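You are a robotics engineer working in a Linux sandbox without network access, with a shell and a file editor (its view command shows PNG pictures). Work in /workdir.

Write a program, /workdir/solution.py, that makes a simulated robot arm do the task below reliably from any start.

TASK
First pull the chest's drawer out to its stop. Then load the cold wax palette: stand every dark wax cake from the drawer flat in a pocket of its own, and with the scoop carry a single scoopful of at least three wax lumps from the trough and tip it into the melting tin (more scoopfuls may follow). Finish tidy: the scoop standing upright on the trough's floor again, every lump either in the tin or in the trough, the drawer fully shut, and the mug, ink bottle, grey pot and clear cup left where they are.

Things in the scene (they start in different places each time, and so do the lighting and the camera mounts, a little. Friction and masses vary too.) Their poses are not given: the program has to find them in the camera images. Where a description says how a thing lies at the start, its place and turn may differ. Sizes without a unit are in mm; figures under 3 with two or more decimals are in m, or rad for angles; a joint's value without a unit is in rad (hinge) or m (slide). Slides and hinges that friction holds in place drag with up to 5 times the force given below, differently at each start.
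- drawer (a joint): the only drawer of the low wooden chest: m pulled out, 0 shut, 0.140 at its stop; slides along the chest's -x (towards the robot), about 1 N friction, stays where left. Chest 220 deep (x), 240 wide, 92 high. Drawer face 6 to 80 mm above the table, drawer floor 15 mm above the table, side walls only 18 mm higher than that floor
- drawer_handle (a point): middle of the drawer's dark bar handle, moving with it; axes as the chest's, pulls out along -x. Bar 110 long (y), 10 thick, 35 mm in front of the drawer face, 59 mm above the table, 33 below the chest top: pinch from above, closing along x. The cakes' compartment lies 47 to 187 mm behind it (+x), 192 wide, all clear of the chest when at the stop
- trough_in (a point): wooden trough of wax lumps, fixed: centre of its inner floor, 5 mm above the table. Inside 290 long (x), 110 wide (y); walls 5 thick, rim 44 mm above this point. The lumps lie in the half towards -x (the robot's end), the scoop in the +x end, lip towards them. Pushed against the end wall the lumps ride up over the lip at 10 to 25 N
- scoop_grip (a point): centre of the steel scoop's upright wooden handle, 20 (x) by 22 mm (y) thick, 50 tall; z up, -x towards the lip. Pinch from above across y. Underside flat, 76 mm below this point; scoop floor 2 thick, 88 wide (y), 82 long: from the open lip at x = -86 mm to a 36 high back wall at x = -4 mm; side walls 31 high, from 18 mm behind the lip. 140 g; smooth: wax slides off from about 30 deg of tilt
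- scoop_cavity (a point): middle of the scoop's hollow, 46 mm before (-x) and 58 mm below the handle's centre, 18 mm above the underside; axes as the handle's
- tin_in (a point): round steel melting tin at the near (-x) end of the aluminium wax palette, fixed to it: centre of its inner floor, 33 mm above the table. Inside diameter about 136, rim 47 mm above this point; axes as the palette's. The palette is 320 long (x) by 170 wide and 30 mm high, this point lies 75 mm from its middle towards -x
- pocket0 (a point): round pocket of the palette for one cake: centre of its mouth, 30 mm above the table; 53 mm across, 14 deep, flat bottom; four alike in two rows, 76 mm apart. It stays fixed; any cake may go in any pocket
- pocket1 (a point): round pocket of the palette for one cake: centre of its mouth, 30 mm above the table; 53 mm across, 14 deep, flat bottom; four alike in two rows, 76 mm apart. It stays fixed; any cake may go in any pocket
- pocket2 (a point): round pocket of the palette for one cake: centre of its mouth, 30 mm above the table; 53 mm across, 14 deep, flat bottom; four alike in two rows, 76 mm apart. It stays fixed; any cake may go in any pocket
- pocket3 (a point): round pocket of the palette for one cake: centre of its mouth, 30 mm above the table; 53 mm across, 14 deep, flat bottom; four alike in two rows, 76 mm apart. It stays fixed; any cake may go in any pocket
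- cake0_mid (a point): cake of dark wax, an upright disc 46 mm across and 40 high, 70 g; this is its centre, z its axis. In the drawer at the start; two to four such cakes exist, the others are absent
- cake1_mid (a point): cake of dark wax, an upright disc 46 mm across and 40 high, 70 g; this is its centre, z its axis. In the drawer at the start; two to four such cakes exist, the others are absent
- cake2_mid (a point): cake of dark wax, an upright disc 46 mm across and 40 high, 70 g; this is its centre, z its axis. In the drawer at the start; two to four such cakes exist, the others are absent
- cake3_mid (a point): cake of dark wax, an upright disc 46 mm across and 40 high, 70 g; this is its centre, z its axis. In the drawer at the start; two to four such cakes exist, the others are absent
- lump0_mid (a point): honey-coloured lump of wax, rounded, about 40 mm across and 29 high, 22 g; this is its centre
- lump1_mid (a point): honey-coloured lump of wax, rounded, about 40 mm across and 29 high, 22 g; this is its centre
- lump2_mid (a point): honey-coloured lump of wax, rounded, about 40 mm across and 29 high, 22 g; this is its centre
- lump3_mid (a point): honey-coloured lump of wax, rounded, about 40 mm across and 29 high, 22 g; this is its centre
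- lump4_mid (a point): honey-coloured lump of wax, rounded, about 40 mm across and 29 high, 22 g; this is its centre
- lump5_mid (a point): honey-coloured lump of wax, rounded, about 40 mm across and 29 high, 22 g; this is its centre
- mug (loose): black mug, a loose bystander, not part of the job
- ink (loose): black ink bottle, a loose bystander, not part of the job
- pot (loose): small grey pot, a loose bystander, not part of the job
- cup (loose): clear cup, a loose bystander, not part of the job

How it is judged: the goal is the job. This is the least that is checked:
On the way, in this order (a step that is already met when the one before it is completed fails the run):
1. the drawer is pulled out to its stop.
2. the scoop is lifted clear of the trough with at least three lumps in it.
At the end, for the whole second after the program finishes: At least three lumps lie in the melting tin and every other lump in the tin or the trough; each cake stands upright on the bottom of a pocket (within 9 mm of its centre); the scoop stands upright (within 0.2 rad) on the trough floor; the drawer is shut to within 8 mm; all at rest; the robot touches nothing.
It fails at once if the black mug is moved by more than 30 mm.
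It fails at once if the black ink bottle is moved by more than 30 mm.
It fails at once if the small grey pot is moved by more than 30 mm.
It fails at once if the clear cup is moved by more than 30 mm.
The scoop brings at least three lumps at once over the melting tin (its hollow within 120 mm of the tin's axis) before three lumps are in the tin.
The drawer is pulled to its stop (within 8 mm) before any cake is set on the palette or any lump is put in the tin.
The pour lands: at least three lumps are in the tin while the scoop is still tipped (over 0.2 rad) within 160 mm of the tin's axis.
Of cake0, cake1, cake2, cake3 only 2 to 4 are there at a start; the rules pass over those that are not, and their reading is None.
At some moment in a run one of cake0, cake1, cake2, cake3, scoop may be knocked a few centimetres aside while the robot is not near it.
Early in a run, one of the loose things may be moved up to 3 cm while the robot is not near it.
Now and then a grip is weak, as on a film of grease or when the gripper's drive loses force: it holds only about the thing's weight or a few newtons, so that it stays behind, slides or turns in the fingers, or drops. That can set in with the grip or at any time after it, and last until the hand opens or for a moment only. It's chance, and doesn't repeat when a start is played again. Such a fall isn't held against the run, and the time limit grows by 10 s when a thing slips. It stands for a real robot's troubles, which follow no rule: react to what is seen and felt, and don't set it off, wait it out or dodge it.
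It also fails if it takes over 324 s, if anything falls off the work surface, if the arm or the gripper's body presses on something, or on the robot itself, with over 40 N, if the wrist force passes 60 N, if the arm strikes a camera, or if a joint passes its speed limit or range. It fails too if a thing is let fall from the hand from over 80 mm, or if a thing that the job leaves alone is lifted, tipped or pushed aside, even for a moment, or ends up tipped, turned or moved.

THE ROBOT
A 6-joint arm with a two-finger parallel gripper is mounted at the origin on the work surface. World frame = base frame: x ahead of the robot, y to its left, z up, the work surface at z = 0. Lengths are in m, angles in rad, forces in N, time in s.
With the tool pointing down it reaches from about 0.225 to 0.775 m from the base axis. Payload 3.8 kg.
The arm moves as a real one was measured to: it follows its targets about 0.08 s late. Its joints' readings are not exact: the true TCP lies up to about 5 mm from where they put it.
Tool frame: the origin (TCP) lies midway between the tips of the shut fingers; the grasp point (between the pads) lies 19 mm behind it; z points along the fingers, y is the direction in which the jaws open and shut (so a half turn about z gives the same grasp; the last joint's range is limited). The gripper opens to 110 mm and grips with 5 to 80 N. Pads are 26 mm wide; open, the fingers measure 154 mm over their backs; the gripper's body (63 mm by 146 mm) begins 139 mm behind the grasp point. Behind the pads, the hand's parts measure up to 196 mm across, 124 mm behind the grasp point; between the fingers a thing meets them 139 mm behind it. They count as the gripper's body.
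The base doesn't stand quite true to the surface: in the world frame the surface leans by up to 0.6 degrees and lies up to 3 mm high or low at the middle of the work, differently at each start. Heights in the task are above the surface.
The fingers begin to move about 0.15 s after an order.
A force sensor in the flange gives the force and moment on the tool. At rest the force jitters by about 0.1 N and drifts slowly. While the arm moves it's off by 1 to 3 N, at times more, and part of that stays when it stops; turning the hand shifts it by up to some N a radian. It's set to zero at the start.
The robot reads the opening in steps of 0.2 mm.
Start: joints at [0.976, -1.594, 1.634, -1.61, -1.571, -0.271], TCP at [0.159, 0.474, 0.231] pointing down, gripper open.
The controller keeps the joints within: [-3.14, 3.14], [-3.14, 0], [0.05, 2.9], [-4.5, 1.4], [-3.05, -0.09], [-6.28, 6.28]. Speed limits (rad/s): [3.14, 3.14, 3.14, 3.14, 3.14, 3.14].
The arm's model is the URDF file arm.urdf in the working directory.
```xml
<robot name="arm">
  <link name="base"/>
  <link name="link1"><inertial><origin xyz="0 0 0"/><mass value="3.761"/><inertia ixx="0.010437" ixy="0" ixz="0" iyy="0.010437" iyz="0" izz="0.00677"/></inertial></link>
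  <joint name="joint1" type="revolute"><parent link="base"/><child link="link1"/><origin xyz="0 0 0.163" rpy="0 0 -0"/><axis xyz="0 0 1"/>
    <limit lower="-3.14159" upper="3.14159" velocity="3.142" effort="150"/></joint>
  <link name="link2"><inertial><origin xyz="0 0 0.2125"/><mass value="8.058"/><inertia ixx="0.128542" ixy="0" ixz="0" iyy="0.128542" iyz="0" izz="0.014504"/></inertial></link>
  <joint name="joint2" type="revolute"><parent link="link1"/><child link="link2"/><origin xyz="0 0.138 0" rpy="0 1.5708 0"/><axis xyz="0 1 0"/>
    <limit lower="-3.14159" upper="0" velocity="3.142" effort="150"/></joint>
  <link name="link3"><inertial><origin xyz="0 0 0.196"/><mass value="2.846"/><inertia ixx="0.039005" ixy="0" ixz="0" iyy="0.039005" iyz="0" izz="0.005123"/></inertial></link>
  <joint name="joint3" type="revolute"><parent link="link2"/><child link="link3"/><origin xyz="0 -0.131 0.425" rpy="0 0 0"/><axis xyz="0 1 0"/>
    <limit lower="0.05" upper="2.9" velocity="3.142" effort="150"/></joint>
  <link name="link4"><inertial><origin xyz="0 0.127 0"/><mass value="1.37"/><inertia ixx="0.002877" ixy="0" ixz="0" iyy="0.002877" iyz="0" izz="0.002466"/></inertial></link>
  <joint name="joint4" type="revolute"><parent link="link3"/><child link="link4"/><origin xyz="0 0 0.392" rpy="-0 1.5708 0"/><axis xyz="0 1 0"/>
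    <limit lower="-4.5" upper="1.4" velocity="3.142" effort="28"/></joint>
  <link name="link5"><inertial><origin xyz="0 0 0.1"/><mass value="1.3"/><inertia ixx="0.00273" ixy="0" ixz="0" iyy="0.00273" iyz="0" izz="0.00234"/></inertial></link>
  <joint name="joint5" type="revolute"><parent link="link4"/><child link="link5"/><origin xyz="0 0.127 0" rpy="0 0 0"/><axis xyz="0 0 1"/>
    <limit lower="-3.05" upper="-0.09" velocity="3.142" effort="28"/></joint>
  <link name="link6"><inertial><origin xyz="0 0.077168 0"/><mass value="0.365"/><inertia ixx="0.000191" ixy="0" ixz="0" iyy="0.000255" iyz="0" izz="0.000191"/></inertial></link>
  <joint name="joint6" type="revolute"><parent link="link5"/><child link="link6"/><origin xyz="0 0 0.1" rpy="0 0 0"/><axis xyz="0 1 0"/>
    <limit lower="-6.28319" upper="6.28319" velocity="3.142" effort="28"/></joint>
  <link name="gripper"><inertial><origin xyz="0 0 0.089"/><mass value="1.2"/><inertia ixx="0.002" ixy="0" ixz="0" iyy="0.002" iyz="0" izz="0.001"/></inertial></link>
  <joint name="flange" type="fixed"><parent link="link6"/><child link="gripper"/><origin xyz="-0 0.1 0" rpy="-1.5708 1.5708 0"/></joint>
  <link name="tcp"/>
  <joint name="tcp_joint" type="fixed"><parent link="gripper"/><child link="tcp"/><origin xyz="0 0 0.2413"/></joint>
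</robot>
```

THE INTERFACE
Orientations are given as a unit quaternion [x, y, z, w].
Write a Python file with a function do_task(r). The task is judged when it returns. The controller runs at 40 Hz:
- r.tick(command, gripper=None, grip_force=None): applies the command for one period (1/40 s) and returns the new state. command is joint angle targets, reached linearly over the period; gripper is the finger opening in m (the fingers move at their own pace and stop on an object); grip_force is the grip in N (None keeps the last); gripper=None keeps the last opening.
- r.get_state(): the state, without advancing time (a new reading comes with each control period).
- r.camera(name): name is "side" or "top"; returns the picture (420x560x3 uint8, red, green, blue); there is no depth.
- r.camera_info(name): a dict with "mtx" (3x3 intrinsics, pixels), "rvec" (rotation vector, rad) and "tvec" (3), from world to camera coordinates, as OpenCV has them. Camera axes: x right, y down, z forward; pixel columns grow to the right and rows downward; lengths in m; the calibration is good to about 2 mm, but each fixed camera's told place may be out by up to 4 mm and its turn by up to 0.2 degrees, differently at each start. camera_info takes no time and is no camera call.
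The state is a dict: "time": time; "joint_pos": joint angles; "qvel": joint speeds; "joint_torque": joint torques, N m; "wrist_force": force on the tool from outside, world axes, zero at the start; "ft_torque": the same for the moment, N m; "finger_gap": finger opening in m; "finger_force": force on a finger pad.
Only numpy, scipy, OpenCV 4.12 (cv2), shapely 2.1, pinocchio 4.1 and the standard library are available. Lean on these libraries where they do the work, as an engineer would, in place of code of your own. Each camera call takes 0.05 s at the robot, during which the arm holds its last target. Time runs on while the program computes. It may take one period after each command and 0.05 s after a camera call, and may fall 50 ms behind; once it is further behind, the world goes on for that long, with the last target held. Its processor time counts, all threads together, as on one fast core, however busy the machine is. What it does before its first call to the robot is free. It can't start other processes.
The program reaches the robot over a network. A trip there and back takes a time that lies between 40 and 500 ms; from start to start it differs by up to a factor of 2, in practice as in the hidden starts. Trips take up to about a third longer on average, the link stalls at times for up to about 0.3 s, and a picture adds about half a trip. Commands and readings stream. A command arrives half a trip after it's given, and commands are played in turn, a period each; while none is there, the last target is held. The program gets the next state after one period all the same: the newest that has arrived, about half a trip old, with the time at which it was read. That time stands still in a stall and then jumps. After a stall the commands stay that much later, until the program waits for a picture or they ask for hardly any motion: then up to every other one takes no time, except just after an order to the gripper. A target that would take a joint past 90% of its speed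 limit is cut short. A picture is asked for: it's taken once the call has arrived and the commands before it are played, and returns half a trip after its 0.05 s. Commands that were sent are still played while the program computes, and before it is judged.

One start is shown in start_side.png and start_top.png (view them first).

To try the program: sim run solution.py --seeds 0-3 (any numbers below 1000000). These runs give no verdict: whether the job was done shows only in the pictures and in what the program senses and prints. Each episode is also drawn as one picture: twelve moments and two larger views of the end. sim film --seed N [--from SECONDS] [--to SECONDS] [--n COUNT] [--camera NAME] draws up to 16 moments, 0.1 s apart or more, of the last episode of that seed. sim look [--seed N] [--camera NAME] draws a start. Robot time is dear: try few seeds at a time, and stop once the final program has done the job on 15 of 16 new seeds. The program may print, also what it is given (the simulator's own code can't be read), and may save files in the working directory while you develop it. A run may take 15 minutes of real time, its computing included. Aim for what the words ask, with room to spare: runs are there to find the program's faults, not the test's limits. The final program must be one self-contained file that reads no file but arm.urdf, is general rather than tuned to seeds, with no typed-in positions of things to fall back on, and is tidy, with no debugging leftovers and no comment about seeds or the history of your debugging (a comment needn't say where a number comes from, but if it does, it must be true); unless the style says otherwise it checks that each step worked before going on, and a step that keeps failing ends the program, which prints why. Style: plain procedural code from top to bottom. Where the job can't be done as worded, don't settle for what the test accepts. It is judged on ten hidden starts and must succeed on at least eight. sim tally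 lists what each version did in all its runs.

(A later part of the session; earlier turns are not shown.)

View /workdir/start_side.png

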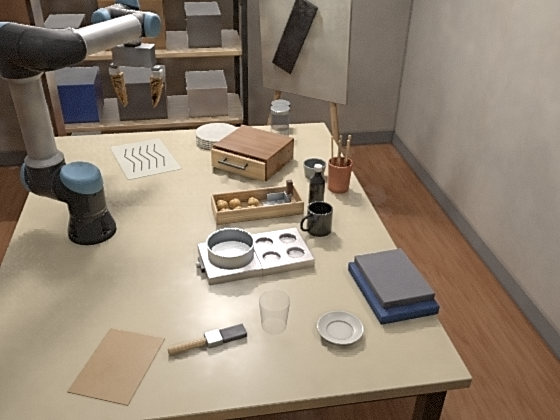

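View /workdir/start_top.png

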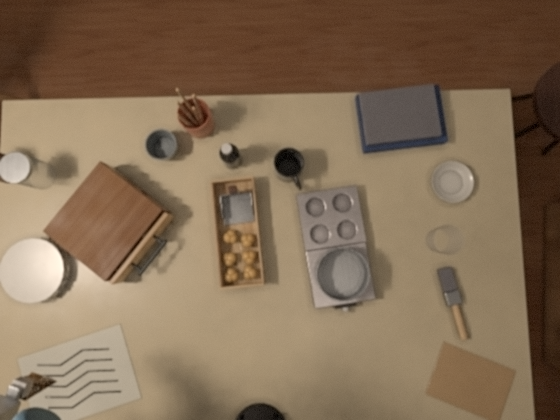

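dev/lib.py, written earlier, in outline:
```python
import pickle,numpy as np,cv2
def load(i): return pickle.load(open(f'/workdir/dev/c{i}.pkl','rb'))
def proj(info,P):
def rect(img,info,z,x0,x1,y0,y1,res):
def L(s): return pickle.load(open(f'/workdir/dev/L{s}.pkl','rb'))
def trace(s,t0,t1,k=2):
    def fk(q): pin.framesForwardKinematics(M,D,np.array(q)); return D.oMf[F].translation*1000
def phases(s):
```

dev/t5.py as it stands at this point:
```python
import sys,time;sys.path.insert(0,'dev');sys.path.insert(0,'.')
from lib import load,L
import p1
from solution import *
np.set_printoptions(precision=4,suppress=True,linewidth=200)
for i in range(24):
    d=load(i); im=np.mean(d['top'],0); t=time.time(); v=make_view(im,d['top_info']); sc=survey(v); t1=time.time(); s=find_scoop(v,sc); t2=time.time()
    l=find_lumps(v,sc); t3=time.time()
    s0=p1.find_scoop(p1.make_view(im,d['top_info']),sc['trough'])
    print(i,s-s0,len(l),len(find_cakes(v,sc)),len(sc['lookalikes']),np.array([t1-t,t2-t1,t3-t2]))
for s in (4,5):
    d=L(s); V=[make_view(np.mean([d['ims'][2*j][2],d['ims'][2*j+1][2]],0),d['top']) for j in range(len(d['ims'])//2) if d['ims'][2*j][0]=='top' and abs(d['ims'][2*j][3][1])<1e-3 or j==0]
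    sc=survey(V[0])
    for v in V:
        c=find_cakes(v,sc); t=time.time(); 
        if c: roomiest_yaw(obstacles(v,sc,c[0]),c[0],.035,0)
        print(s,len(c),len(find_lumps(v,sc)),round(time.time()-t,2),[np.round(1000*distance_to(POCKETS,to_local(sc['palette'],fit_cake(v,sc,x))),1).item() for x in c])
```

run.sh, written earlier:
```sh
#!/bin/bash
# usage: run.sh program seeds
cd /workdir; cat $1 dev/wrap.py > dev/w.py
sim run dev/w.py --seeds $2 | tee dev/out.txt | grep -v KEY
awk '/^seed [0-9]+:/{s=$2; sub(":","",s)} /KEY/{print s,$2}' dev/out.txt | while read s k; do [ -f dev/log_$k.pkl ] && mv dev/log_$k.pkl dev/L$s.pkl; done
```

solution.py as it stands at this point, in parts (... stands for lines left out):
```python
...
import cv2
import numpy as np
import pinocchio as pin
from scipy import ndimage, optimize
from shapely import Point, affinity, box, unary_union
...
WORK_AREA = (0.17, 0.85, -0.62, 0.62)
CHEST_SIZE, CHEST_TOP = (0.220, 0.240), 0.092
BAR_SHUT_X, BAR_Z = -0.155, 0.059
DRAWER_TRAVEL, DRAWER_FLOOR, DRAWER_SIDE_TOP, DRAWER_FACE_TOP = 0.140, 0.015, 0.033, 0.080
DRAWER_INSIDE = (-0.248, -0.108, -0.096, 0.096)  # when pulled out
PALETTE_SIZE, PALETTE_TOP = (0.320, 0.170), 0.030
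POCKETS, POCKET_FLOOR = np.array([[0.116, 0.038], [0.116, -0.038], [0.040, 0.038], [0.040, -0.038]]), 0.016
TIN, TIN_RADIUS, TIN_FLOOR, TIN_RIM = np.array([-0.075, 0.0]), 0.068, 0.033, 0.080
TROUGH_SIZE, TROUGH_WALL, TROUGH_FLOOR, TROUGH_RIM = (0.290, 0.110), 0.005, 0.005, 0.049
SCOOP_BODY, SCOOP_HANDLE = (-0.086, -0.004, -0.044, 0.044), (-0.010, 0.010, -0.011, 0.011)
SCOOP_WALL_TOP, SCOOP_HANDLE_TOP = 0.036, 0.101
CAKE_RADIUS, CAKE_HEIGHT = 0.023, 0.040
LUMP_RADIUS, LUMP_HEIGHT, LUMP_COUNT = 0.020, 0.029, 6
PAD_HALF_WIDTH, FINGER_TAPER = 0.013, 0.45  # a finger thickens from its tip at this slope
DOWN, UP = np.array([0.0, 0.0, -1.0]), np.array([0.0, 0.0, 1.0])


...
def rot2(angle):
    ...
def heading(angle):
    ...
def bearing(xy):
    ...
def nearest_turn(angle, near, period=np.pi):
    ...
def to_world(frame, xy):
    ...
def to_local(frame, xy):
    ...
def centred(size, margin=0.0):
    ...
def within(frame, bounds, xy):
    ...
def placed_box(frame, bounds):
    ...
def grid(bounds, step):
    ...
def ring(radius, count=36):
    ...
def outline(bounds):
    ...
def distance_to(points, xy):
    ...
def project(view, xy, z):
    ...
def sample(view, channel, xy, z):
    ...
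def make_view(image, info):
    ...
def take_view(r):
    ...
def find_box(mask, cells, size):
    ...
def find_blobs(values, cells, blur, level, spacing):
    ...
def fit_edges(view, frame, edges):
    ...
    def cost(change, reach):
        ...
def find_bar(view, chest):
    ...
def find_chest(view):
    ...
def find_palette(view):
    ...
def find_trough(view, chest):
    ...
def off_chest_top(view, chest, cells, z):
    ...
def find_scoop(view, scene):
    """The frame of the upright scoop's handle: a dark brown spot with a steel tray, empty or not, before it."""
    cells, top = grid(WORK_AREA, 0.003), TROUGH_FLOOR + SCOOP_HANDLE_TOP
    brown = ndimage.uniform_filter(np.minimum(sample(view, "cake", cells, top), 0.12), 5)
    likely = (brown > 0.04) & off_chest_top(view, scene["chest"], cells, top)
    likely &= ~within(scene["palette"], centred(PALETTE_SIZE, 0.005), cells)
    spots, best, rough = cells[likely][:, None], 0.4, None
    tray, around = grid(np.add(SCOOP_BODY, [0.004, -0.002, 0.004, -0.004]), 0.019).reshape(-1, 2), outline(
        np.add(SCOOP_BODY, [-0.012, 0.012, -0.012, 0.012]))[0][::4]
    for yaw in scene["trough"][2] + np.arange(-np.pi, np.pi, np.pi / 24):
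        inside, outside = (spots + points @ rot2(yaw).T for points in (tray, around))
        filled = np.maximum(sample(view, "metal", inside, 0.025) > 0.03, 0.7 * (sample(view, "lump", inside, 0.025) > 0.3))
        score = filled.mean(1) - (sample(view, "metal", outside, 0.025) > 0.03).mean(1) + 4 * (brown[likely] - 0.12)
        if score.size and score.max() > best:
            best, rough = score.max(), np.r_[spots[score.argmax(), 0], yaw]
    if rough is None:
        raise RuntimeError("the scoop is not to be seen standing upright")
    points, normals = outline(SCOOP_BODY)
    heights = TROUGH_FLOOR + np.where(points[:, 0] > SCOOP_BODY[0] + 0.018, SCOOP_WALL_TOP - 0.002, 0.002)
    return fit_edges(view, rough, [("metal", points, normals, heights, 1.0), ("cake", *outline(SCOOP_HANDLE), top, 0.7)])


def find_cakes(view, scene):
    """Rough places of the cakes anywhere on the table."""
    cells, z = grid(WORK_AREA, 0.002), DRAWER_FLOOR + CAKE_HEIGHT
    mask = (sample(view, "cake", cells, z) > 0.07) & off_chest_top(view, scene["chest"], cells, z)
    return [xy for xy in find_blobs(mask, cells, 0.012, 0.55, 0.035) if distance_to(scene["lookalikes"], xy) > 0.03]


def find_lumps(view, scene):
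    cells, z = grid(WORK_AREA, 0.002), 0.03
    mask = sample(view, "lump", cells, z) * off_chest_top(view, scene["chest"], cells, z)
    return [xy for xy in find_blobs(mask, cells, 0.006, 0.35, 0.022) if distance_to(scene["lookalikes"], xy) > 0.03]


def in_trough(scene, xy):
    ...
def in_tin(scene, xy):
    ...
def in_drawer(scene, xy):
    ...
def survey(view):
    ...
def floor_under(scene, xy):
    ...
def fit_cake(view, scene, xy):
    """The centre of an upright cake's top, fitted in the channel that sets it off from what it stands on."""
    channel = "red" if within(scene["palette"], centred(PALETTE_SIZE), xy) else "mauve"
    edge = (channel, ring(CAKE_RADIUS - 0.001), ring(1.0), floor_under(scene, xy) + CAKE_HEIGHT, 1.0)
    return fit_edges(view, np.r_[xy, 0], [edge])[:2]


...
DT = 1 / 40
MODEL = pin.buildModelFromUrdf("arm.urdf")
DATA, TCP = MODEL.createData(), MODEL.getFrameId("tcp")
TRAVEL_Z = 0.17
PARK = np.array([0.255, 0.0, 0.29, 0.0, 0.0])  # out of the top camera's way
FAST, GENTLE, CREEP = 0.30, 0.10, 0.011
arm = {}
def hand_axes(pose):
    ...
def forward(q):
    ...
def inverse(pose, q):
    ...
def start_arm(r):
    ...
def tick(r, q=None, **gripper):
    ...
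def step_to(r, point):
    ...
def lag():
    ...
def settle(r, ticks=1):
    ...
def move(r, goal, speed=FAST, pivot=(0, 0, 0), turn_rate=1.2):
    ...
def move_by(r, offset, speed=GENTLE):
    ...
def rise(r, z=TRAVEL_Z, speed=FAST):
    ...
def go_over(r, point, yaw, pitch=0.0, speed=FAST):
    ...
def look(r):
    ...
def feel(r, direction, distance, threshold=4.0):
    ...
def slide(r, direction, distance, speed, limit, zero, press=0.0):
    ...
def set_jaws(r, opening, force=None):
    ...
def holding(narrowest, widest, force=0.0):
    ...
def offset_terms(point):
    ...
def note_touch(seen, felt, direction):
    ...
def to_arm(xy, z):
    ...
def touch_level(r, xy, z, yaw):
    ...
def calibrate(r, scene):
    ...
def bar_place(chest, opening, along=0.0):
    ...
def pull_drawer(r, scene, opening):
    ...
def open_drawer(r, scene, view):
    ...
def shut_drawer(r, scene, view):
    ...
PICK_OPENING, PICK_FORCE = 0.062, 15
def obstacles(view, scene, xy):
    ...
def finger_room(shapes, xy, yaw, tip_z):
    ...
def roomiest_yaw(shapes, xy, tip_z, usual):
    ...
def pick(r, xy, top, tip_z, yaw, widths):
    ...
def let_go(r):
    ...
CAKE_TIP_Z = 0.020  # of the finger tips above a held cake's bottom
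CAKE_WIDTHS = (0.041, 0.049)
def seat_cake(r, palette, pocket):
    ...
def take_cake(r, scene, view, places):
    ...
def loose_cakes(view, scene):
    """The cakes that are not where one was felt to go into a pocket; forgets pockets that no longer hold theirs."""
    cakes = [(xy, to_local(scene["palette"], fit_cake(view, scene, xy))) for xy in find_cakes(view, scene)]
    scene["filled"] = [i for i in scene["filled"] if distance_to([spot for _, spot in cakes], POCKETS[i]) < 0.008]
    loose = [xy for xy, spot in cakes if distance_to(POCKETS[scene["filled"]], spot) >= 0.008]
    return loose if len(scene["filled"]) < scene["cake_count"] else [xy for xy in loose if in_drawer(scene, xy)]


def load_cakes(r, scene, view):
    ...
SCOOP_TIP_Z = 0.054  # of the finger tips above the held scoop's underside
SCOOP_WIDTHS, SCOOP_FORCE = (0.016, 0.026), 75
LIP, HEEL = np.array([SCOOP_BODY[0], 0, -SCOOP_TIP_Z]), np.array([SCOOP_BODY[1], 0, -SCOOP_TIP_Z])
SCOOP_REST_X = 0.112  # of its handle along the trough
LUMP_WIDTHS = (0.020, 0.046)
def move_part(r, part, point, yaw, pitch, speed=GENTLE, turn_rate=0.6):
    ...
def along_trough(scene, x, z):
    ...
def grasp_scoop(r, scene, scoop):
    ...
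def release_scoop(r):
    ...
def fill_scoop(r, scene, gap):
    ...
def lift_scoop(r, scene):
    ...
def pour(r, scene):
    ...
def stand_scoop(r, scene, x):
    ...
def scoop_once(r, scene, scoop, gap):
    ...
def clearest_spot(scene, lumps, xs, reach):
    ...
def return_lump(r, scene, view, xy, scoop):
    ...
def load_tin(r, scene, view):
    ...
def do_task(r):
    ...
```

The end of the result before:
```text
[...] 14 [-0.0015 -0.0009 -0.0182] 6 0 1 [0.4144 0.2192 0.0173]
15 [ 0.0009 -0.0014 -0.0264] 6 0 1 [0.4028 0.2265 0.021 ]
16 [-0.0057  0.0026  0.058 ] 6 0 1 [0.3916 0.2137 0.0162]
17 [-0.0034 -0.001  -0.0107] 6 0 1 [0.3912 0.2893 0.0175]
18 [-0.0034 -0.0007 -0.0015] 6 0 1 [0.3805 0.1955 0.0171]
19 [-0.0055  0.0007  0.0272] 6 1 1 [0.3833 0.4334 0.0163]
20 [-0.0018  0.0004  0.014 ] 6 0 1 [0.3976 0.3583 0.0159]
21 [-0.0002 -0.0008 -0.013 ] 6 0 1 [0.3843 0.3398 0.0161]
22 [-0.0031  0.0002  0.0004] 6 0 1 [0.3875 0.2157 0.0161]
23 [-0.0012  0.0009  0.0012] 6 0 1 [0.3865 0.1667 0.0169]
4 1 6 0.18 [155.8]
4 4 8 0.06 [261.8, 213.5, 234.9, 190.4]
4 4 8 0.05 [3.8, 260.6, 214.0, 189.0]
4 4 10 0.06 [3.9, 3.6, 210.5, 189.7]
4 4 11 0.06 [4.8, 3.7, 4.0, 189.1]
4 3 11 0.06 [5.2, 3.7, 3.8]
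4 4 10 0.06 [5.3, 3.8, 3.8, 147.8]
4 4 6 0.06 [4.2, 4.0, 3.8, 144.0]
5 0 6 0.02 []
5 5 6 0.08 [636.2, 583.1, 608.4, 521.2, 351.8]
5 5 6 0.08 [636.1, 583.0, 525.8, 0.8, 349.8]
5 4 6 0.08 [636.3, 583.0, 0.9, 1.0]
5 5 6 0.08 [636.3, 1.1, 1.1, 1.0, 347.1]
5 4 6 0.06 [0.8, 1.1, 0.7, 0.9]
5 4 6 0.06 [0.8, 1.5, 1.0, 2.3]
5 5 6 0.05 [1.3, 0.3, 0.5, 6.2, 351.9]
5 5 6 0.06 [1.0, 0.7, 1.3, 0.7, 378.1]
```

```bash
cd /workdir; cat > dev/t6.py <<'E'
import sys,time;sys.path.insert(0,'dev');sys.path.insert(0,'.')
from lib import load,L
from solution import *
np.set_printoptions(precision=2,suppress=True,linewidth=200)
def feats(v,xy,ch,z,r1,r2):
    i=sample(v,ch,xy+ring(r1,16),z); o=sample(v,ch,xy+ring(r2,16),z)
    return np.array([i.mean(),i.min(),np.median(o),np.percentile(o,25),np.percentile(o,75)]+[sample(v,c,xy+ring(r1*.7,8),z).mean() for c in('light','wood','metal')])
for i in (0,3,8,9,11,19):
    d=load(i); v=make_view(np.mean(d['top'],0),d['top_info']); sc=survey(v)
    for c in find_cakes(v,sc): print('F',i,to_local(sc['chest'],c),feats(v,c,'cake',.055,.013,.032))
for s,js in ((0,(1,)),(1,(1,)),(4,(1,4,12)),(5,(1,12))):
    d=L(s); mk=lambda j: make_view(np.mean([d['ims'][2*j][2],d['ims'][2*j+1][2]],0),d['top']); sc=survey(mk(0))
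    for j in js:
        v=mk(j)
        for c in find_cakes(v,sc): print('cake',s,j,to_local(sc['chest'],c),feats(v,c,'cake',.055,.013,.032), 1000*(to_local(sc['palette'],fit_cake(v,sc,c))-POCKETS[np.linalg.norm(POCKETS-to_local(sc['palette'],c),axis=1).argmin()]))
        if j>3:
          for c in find_lumps(v,sc): print('   lump',in_trough(sc,c) or in_tin(sc,c),to_local(sc['chest'],c),feats(v,c,'lump',.03,.008,.028))
E
python3 dev/t6.py
```

```text
F 0 [-0.64 -0.19] [ 0.12  0.09  0.05 -0.01  0.08  0.53  0.19 -0.06]
F 0 [-0.68 -0.08] [ 0.08  0.05  0.01 -0.03  0.06  0.83  0.13 -0.05]
F 0 [-0.64 -0.07] [ 0.07 -0.01 -0.05 -0.1   0.06  0.89  0.12 -0.03]
F 0 [-0.59 -0.08] [ 0.06 -0.03  0.01 -0.06  0.05  0.58  0.15 -0.06]
F 3 [-0.52 -0.3 ] [0.12 0.08 0.02 0.   0.04 0.45 0.15 0.01]
F 8 [-0.45 -0.21] [ 0.12  0.08  0.04 -0.08  0.05  0.43  0.22 -0.07]
F 9 [-0.25 -0.3 ] [ 0.08  0.07 -0.01 -0.08  0.05  0.84  0.15 -0.07]
F 9 [-0.21 -0.41] [ 0.1   0.05 -0.01 -0.08  0.05  0.41  0.22 -0.08]
F 9 [-0.28 -0.32] [ 0.06 -0.01  0.02 -0.05  0.07  0.83  0.13 -0.05]
F 11 [-0.18 -0.3 ] [ 0.1   0.07  0.04 -0.05  0.07  0.46  0.19 -0.07]
F 19 [-0.15 -0.39] [ 0.09  0.08  0.03 -0.07  0.06  0.5   0.16 -0.05]
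cake 0 1 [-0.64 -0.19] [ 0.12  0.09  0.05 -0.01  0.08  0.51  0.2  -0.06] [  36.9  -242.16]
cake 0 1 [-0.23 -0.05] [ 0.15  0.13  0.04  0.02  0.07  0.6   0.19 -0.02] [-27.36 123.87]
cake 0 1 [-0.15 -0.03] [0.16 0.15 0.02 0.01 0.02 0.65 0.16 0.  ] [-28.32 194.82]
cake 0 1 [-0.15  0.05] [0.16 0.15 0.01 0.01 0.02 0.67 0.17 0.  ] [-107.94  208.52]
cake 0 1 [-0.22  0.04] [0.15 0.14 0.02 0.02 0.03 0.67 0.15 0.01] [-110.94  143.05]
cake 0 1 [-0.68 -0.08] [ 0.07 -0.    0.01 -0.03  0.06  0.82  0.13 -0.04] [ -78.64 -259.5 ]
cake 0 1 [-0.64 -0.07] [ 0.07  0.   -0.05 -0.09 -0.    0.85  0.12 -0.04] [ -81.36 -216.02]
cake 1 1 [-0.21 -0.05] [ 0.15  0.14 -0.03 -0.03 -0.02  0.6   0.2  -0.03] [-89.93 150.92]
cake 1 1 [-0.21  0.04] [ 0.15  0.13 -0.02 -0.03 -0.02  0.63  0.19 -0.03] [-181.49  159.45]
cake 4 1 [-0.14  0.03] [ 0.16  0.15 -0.02 -0.03 -0.01  0.47  0.22 -0.05] [-142.29  219.79]
cake 4 1 [-0.14 -0.03] [ 0.16  0.15 -0.03 -0.03 -0.02  0.43  0.21 -0.04] [-81.64 197.31]
cake 4 1 [-0.2   0.04] [ 0.15  0.14 -0.02 -0.03 -0.02  0.41  0.21 -0.04] [-169.44  162.73]
cake 4 1 [-0.51 -0.33] [ 0.09  0.03 -0.   -0.05  0.05  0.58  0.13  0.  ] [  -4.14 -190.39]
cake 4 4 [-0.31 -0.17] [ 0.18  0.16 -0.04 -0.05 -0.03  0.51  0.2  -0.02] [4.82 0.33]
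cake 4 4 [-0.36 -0.26] [ 0.17  0.17 -0.06 -0.07 -0.05  0.58  0.2  -0.02] [ 3.72 -0.23]
cake 4 4 [-0.29 -0.24] [ 0.17  0.16 -0.05 -0.06 -0.05  0.52  0.2  -0.02] [ 2.16 -3.39]
cake 4 4 [-0.51 -0.33] [ 0.09  0.04  0.01 -0.06  0.04  0.56  0.14 -0.  ] [  -2.21 -189.07]
   lump True [-0.62 -0.11] [ 1.    0.93  0.14  0.04  0.24  1.04  0.12 -0.18]
   lump True [-0.57 -0.22] [ 0.98  0.94  0.    0.    0.    1.02  0.14 -0.19]
   lump True [-0.54 -0.18] [ 1.02  0.92  0.    0.    0.21  1.04  0.13 -0.19]
   lump True [-0.61 -0.15] [ 1.01  0.9   0.04  0.    0.16  1.01  0.14 -0.2 ]
   lump True [-0.57 -0.09] [ 1.    0.92  0.04  0.    0.34  1.02  0.14 -0.2 ]
   lump True [-0.56 -0.13] [ 0.99  0.9   0.    0.    0.14  1.    0.15 -0.21]
   lump False [-0.13  0.09] [ 0.47  0.25  0.02  0.    0.27  0.64  0.08 -0.13]
   lump False [-0.12 -0.03] [ 0.46  0.38  0.25  0.15  0.32  0.75  0.08 -0.12]
   lump False [-0.12  0.02] [ 0.44  0.26  0.19  0.02  0.25  0.78  0.07 -0.11]
   lump False [-0.12 -0.08] [ 0.42  0.26  0.19  0.02  0.26  0.61  0.09 -0.14]
   lump False [-0.12  0.06] [ 0.4   0.28  0.23  0.1   0.29  0.83  0.06 -0.1 ]
cake 4 12 [-0.31 -0.17] [ 0.17  0.17 -0.04 -0.05 -0.03  0.51  0.2  -0.03] [4.24 0.18]
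cake 4 12 [-0.36 -0.26] [ 0.18  0.17 -0.06 -0.06 -0.05  0.58  0.2  -0.02] [ 3.97 -0.58]
cake 4 12 [-0.29 -0.24] [ 0.17  0.16 -0.05 -0.06 -0.05  0.52  0.2  -0.02] [ 2.58 -2.75]
cake 4 12 [-0.52 -0.32] [ 0.1   0.04  0.04 -0.04  0.06  0.59  0.14  0.01] [ -71.44 -143.93]
   lump True [-0.57 -0.09] [ 0.99  0.89  0.01  0.    0.09  1.02  0.13 -0.19]
   lump True [-0.63 -0.11] [ 0.96  0.89  0.02  0.    0.19  0.96  0.13 -0.2 ]
   lump True [-0.38 -0.06] [ 0.93  0.82  0.    0.    0.02  0.98  0.13 -0.18]
   lump True [-0.41 -0.05] [ 0.94  0.7   0.    0.    0.    0.94  0.14 -0.21]
   lump True [-0.34 -0.04] [ 0.92  0.83  0.    0.    0.    0.94  0.13 -0.19]
   lump True [-0.37 -0.11] [ 0.9   0.78  0.    0.    0.    0.97  0.13 -0.18]
cake 5 1 [-0.13  0.03] [0.14 0.12 0.05 0.04 0.05 0.79 0.08 0.06] [-103.3   627.78]
cake 5 1 [-0.14 -0.03] [0.14 0.12 0.04 0.03 0.04 0.78 0.08 0.06] [-55.52 580.41]
cake 5 1 [-0.2   0.05] [0.14 0.11 0.04 0.03 0.05 0.78 0.09 0.06] [-163.35  586.08]
cake 5 1 [-0.2  -0.05] [ 0.16  0.16  0.03  0.03  0.04  0.6   0.19 -0.02] [-71.69 516.21]
cake 5 1 [-0.19 -0.34] [ 0.09  0.03  0.01 -0.03  0.03  0.4   0.17 -0.03] [ 56.6  347.21]
cake 5 12 [-0.57 -0.54] [ 0.17  0.16 -0.13 -0.13 -0.1   0.5   0.21 -0.03] [-0.77  1.04]
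cake 5 12 [-0.51 -0.5 ] [ 0.17  0.15 -0.12 -0.13 -0.11  0.5   0.2  -0.03] [0.19 0.17]
cake 5 12 [-0.61 -0.49] [ 0.16  0.15 -0.13 -0.14 -0.12  0.54  0.16  0.  ] [0.04 0.54]
cake 5 12 [-0.55 -0.44] [ 0.16  0.15 -0.13 -0.13 -0.12  0.54  0.17 -0.  ] [-4.14  4.68]
cake 5 12 [-0.19 -0.34] [ 0.09  0.03 -0.   -0.02  0.02  0.4   0.16 -0.01] [ 55.77 347.45]
   lump True [-0.34 -0.18] [ 0.92  0.84  0.4   0.    0.67  0.93  0.14 -0.21]
   lump True [-0.34 -0.14] [ 0.93  0.82  0.15  0.    0.5   0.94  0.14 -0.2 ]
   lump True [-0.37 -0.17] [ 0.89  0.82  0.23  0.08  0.75  0.93  0.14 -0.2 ]
   lump True [-0.68 -0.33] [ 0.6   0.54  0.    0.    0.    0.61  0.15 -0.23]
   lump True [-0.7  -0.41] [ 0.59  0.53  0.    0.    0.    0.63  0.14 -0.2 ]
   lump True [-0.69 -0.37] [ 0.51  0.3   0.    0.    0.    0.62  0.14 -0.2 ]
```

```bash
cd /workdir; cat > dev/t7.py <<'E'
import sys,time;sys.path.insert(0,'dev');sys.path.insert(0,'.')
from lib import load,L
from solution import *
np.set_printoptions(precision=2,suppress=True,linewidth=200)
o=[]
for s,j in ((4,4),(5,12)):
    d=L(s); im=lambda j: np.mean([d['ims'][2*j][2],d['ims'][2*j+1][2]],0); mk=lambda j: make_view(im(j),d['top']); sc=survey(mk(0)); row=[]
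    for jj,f,b,z in ((0,sc['palette'],(-.005,.165,-.085,.085),.03),(j,sc['palette'],(-.005,.165,-.085,.085),.056),(1,sc['chest'],(-.265,-.095,-.085,.085),.055)):
        v=mk(jj); uv=project(v,to_world(f,grid(b,.0003)),z).astype(np.float32); a=np.clip(cv2.remap(im(jj).astype(np.float32),uv[...,0],uv[...,1],cv2.INTER_CUBIC)*1.4,0,255).astype(np.uint8)
        pts=[(p,.0265,(0,255,0)) for p in POCKETS] if jj!=1 else []
        for c in find_cakes(v,sc):
            z=floor_under(sc,c)+.04; ch='red' if jj!=1 else 'mauve'
            g=c+grid((-.007,.007,-.007,.007),.0005).reshape(-1,1,2); e=(sample(v,ch,g+ring(.0195),z)-sample(v,ch,g+ring(.0245),z)).mean(1); cc=g[e.argmax(),0]
            print(s,jj,1000*to_local(f,cc),1000*(fit_cake(v,sc,c)-cc))
            pts.append((to_local(f,cc),.023,(255,255,0)))
        for p,rad,col in pts:
            for q in p+ring(rad,60): cv2.circle(a,(int((q[1]-b[2])/.0003),int((q[0]-b[0])/.0003)),1,col,-1)
        row.append(a)
    o.append(np.hstack(row))
cv2.imwrite('dev/t.png',np.vstack(o)[...,::-1])
E
python3 dev/t7.py
```

View /workdir/dev/t.png

```text
4 0 [ 145.71 -195.14] [-35.64   4.87]
4 4 [45.31 36.91] [-0.34  1.47]
4 4 [119.36 -39.43] [0.47 1.17]
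4 4 [118.33  34.8 ] [-0.19 -0.18]
4 4 [ 145.52 -193.15] [-34.8  -30.77]
4 1 [-140.04   34.41] [-0.04 -0.65]
4 1 [-144.36  -30.07] [ 0.22 -0.26]
4 1 [-202.8    43.76] [ 0.03 -0.38]
4 1 [-519.01 -329.94] [-25.85 -15.9 ]
5 12 [114.9  -37.33] [0.38 0.32]
5 12 [115.83  37.97] [0.38 0.15]
5 12 [ 40.23 -37.32] [-0.2  -0.11]
5 12 [39.61 38.28] [-3.12  4.87]
5 12 [202.71 381.17] [-30.08   8.38]
5 1 [-134.47   34.53] [-0.05  0.13]
5 1 [-140.89  -32.17] [-0.03 -0.21]
5 1 [-203.39   55.38] [-0.64 -1.16]
5 1 [-201.57  -60.23] [0.36 0.34]
5 1 [-191.44 -329.1 ] [-11.29  -5.48]
```

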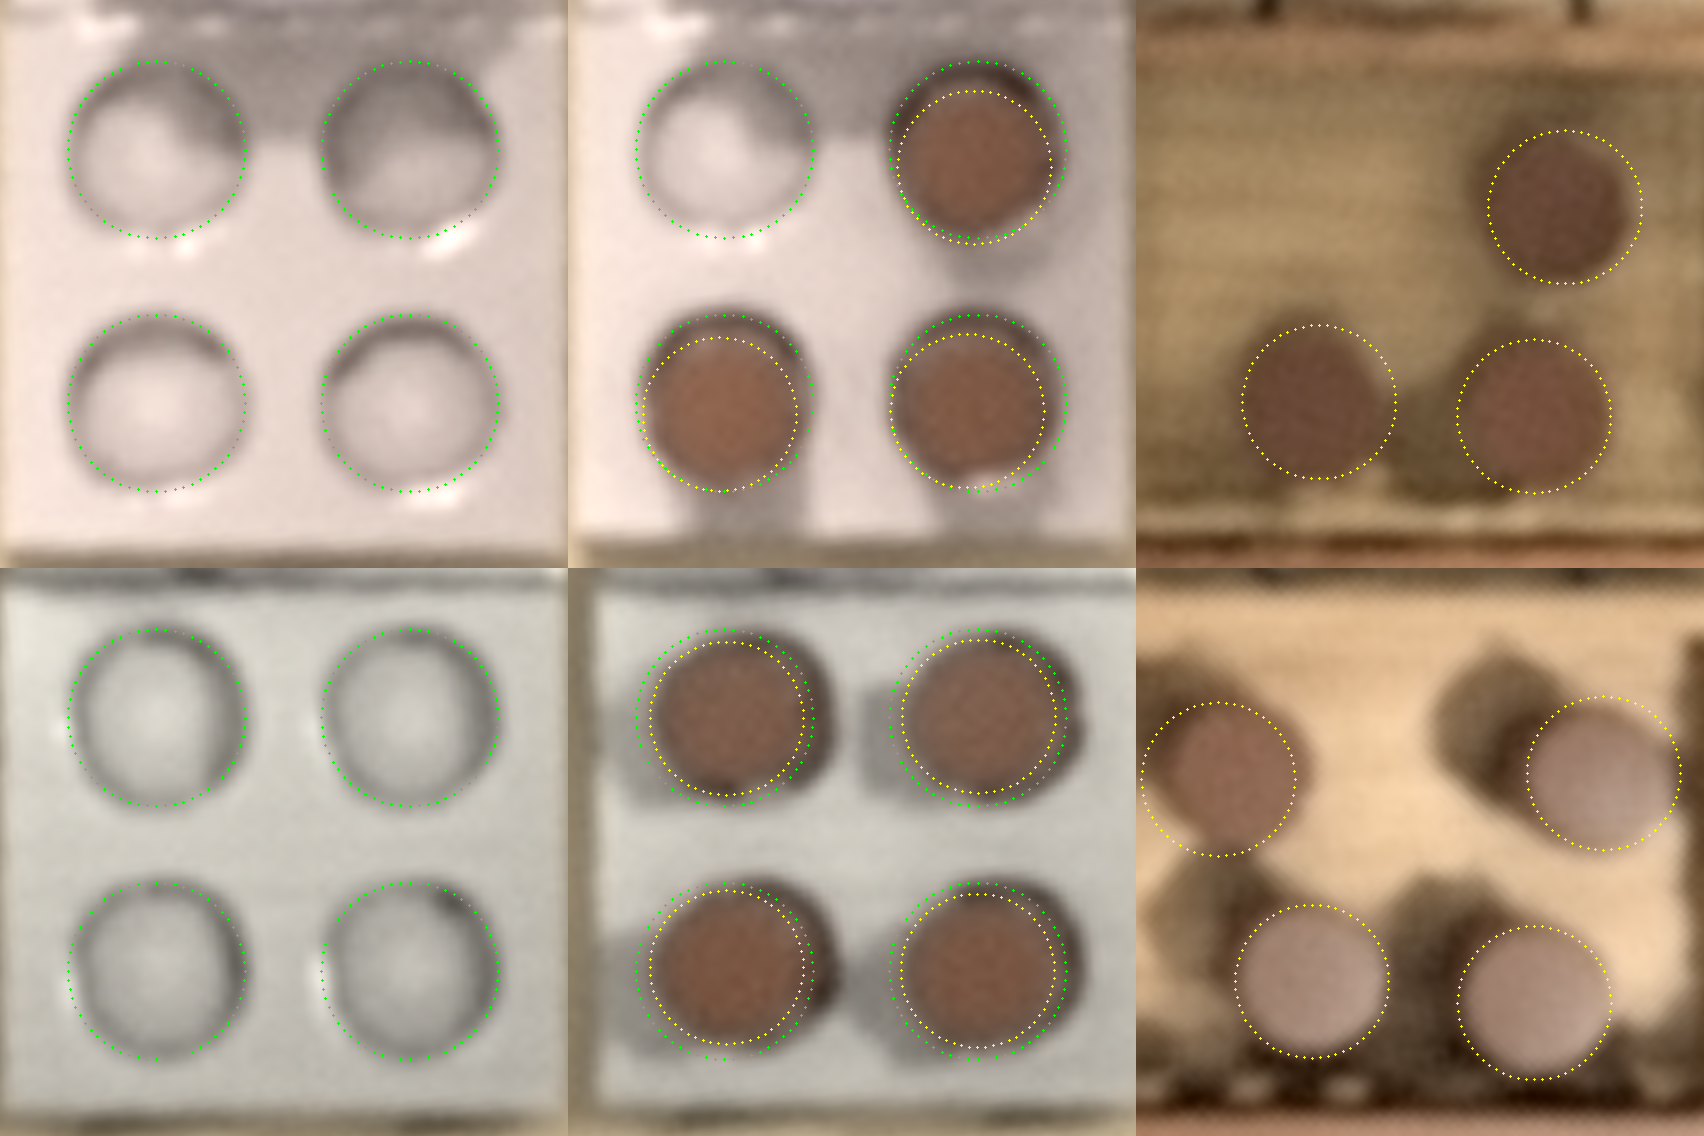

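```bash
cd /workdir; python3 - <<'E'
s=open('solution.py').read()
def rep(a,b):
    global s
    assert s.count(a)==1,a
    s=s.replace(a,b)
rep('''    edge = (channel, ring(CAKE_RADIUS - 0.001), ring(1.0), floor_under(scene, xy) + CAKE_HEIGHT, 1.0)
    return fit_edges(view, np.r_[xy, 0], [edge])[:2]
''','''    centres = xy + grid((-0.01, 0.01, -0.01, 0.01), 0.0005).reshape(-1, 1, 2)
    top = floor_under(scene, xy) + CAKE_HEIGHT
    inner, outer = (sample(view, channel, centres + ring(CAKE_RADIUS + reach), top) for reach in (-0.0035, 0.0015))
    return centres[(inner - outer).mean(1).argmax(), 0]
''')
rep('''[("metal", points, normals, heights, 1.0), ("cake", *outline(SCOOP_HANDLE), top, 0.7)])''','''[("metal", points, normals, heights, 1.0)])''')
rep('''SCOOP_BODY, SCOOP_HANDLE = (-0.086, -0.004, -0.044, 0.044), (-0.010, 0.010, -0.011, 0.011)
SCOOP_WALL_TOP, SCOOP_HANDLE_TOP = 0.036, 0.101''','''SCOOP_BODY, SCOOP_WALL_TOP, SCOOP_HANDLE_TOP = (-0.086, -0.004, -0.044, 0.044), 0.036, 0.101''')
rep('''    """Rough places of the cakes anywhere on the table."""''','''    """Rough places of the cakes anywhere on the table, the surest first.

    Steel and wood blur into a cake's colour, so a patch must be deeper in colour to count in the trough.
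    """''')
rep('''    return [xy for xy in find_blobs(mask, cells, 0.012, 0.55, 0.035) if distance_to(scene["lookalikes"], xy) > 0.03]
''','''    cakes = [(sample(view, "cake", xy + ring(0.011), z).min(), xy) for xy in find_blobs(mask, cells, 0.012, 0.5, 0.035)]
    return [xy for depth, xy in sorted(cakes, key=lambda cake: -cake[0]) if distance_to(scene["lookalikes"], xy) > 0.03
            and depth > (0.115 if within(scene["trough"], centred(TROUGH_SIZE, 0.015), xy) else 0.06)]
''')
rep('''    cells, z = grid(WORK_AREA, 0.002), 0.03
    mask = sample(view, "lump", cells, z) * off_chest_top(view, scene["chest"], cells, z)
    return [xy for xy in find_blobs(mask, cells, 0.006, 0.35, 0.022) if distance_to(scene["lookalikes"], xy) > 0.03]
''','''    """Places of the lumps anywhere on the table; on the drawer's yellow wood only the brightest spots count."""
    cells, z = grid(WORK_AREA, 0.002), 0.03
    honey = sample(view, "lump", cells, z) * off_chest_top(view, scene["chest"], cells, z)
    honey[within(scene["chest"], np.add(DRAWER_INSIDE, [-0.02, 0.02, -0.03, 0.03]), cells)] *= 0.55
    return [xy for xy in find_blobs(honey, cells, 0.006, 0.35, 0.022) if distance_to(scene["lookalikes"], xy) > 0.03]
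''')
rep('''    return loose if len(scene["filled"]) < scene["cake_count"] else [xy for xy in loose if in_drawer(scene, xy)]
''','''    missing = scene["cake_count"] - len(scene["filled"])
    return [xy for rank, xy in enumerate(loose) if rank < missing or in_drawer(scene, xy)]
''')
open('solution.py','w').write(s)
E
python3 dev/t5.py | cut -c1-100 | tail -42; time dev/run.sh solution.py 0,6,13,20
```

```text
0 [0.0002 0.0007 0.0071] 6 1 1 [0.3856 0.6159 0.0195]
1 [ 0.0001  0.0003 -0.0003] 6 0 1 [0.3817 0.1583 0.0175]
2 [ 0.0002  0.0005 -0.0015] 6 0 1 [0.3824 0.1887 0.0182]
3 [-0.0006  0.0004 -0.0106] 6 1 1 [0.3758 0.2768 0.0187]
4 [0.0011 0.0011 0.0153] 6 0 1 [0.3903 0.3661 0.0182]
5 [ 0.0002 -0.0007 -0.0033] 6 0 1 [0.3807 0.268  0.0178]
6 [ 0.0006 -0.0004 -0.0097] 6 0 1 [0.3875 0.4361 0.0206]
7 [-0.0001  0.0001 -0.027 ] 6 1 1 [0.3921 0.325  0.0171]
8 [0.0001 0.0003 0.003 ] 6 0 1 [0.3975 0.4822 0.0184]
9 [ 0.0001 -0.0001  0.0002] 6 0 1 [0.3998 0.4907 0.0186]
10 [ 0.0001  0.0005 -0.0018] 6 0 1 [0.393  0.2894 0.0191]
11 [ 0.0001 -0.0003 -0.0036] 6 0 1 [0.4024 0.4874 0.0194]
12 [0.     0.0006 0.    ] 6 0 1 [0.3919 0.3636 0.0191]
13 [-0.      0.0011  0.007 ] 6 0 1 [0.3995 0.183  0.0189]
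14 [0.0003 0.0001 0.0023] 6 0 1 [0.4083 0.207  0.0182]
15 [ 0.0011 -0.0019 -0.0307] 6 0 1 [0.3929 0.208  0.021 ]
16 [0.     0.0004 0.0022] 6 0 1 [0.3906 0.1937 0.0182]
17 [ 0.0001 -0.0004 -0.0034] 6 0 1 [0.4007 0.2695 0.0184]
18 [ 0.0002 -0.0004  0.0002] 6 0 1 [0.3866 0.1867 0.0193]
19 [ 0.0001 -0.0001 -0.0005] 6 0 1 [0.3849 0.4205 0.0176]
20 [ 0.0001 -0.0003 -0.0039] 6 0 1 [0.3909 0.3502 0.0179]
21 [ 0.0001 -0.0003 -0.005 ] 6 0 1 [0.3893 0.333  0.0174]
22 [-0.0001 -0.     -0.    ] 6 0 1 [0.3906 0.2131 0.0178]
23 [ 0.0002  0.0006 -0.004 ] 6 0 1 [0.3887 0.1627 0.0183]
4 0 6 0.02 []
4 3 6 0.06 [262.4, 235.2, 213.8]
4 3 6 0.06 [3.5, 260.6, 214.3]
4 3 6 0.06 [3.8, 4.4, 210.2]
4 3 6 0.06 [3.7, 5.4, 4.0]
4 3 6 0.07 [5.6, 3.5, 4.0]
4 3 6 0.06 [3.9, 5.2, 3.8]
4 3 6 0.06 [4.7, 3.9, 3.8]
5 0 6 0.02 []
5 4 6 0.07 [520.8, 636.1, 583.3, 609.5]
5 4 6 0.07 [525.9, 0.3, 636.1, 582.8]
5 4 6 0.06 [1.1, 1.3, 636.6, 582.8]
5 4 6 0.06 [1.1, 0.9, 1.0, 636.1]
5 4 6 0.06 [1.3, 0.6, 0.9, 0.7]
5 4 6 0.06 [1.3, 2.6, 1.3, 0.7]
5 4 6 0.06 [1.3, 0.2, 0.7, 0.5]
5 4 6 0.06 [1.0, 0.5, 0.9, 0.7]
seed 0: stopped at 161.50 s: the program stopped with an error, or used up its computing time (161.5 s, 3.94 s of it while the program computed)
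  peaks (forces smoothed over 0.04 s; joint_speed as a share of its limit): {'wrist_N': 19.57, 'joint_speed': 0.67}
  printed:
    Traceback (most recent call last):
      File "/workdir/dev/w.py", line 942, in do_task
        pickle.dump(dict(log=log, ims=ims, top=r.camera_info('top'), side=r.camera_info('side'), touches=touches), open(f'dev/log_{key}.pkl', 'wb'))
                                                                                                         ^^^^^^^
    NameError: name 'touches' is not defined
    the drawer is open and holds 4 cakes
    no firm grip
    no firm grip
    4 lumps in the scoop
    4 lumps in the tin, 2 in the trough
    4 lumps in the tin, 2 in the trough
    done: 4 cakes in pockets, the scoop in the trough, the drawer shut
seed 6: stopped at 30.13 s: the program stopped with an error, or used up its computing time (30.13 s, 0.44 s of it while the program computed)
  peaks (forces smoothed over 0.04 s; joint_speed as a share of its limit): {'wrist_N': 19.19, 'joint_speed': 0.4}
  printed:
    Traceback (most recent call last):
      File "/workdir/dev/w.py", line 942, in do_task
        pickle.dump(dict(log=log, ims=ims, top=r.camera_info('top'), side=r.camera_info('side'), touches=touches), open(f'dev/log_{key}.pkl', 'wb'))
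                                                                                                         ^^^^^^^
    NameError: name 'touches' is not defined
    the drawer is open and holds 1 cakes
    stopped: fewer than two cakes are to be seen in the drawer
seed 13: stopped at 121.46 s: the program stopped with an error, or used up its computing time (121.46 s, 2.34 s of it while the program computed)
  peaks (forces smoothed over 0.04 s; joint_speed as a share of its limit): {'wrist_N': 26.51, 'joint_speed': 0.69}
  printed:
    Traceback (most recent call last):
      File "/workdir/dev/w.py", line 942, in do_task
        pickle.dump(dict(log=log, ims=ims, top=r.camera_info('top'), side=r.camera_info('side'), touches=touches), open(f'dev/log_{key}.pkl', 'wb'))
                                                                                                         ^^^^^^^
    NameError: name 'touches' is not defined
    the drawer is open and holds 2 cakes
    4 lumps in the scoop
    4 lumps in the tin, 2 in the trough
    4 lumps in the tin, 2 in the trough
    done: 2 cakes in pockets, the scoop in the trough, the drawer shut
seed 20: stopped at 324.01 s: out of time (324.01 s, 3.95 s of it while the program computed)
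  peaks (forces smoothed over 0.04 s; joint_speed as a share of its limit): {'wrist_N': 33.13, 'joint_speed': 0.64}
  printed:
    the drawer is open and holds 3 cakes
    the lumps jam; easing off
    4 lumps in the scoop
    3 lumps in the tin, 2 in the trough
    2 lumps in the scoop
    2 lumps in the scoop
    2 lumps in the scoop
    2 lumps in the scoop
    2 lumps in the scoop
seed 0 drawn, picture: /workdir/pics/film_34_0.png
seed 6 drawn, picture: /workdir/pics/film_34_6.png
seed 13 drawn, picture: /workdir/pics/film_34_13.png
seed 20 drawn, picture: /workdir/pics/film_34_20.png
4 run

real	4m30.663s
user	0m0.034s
sys	0m0.016s
```

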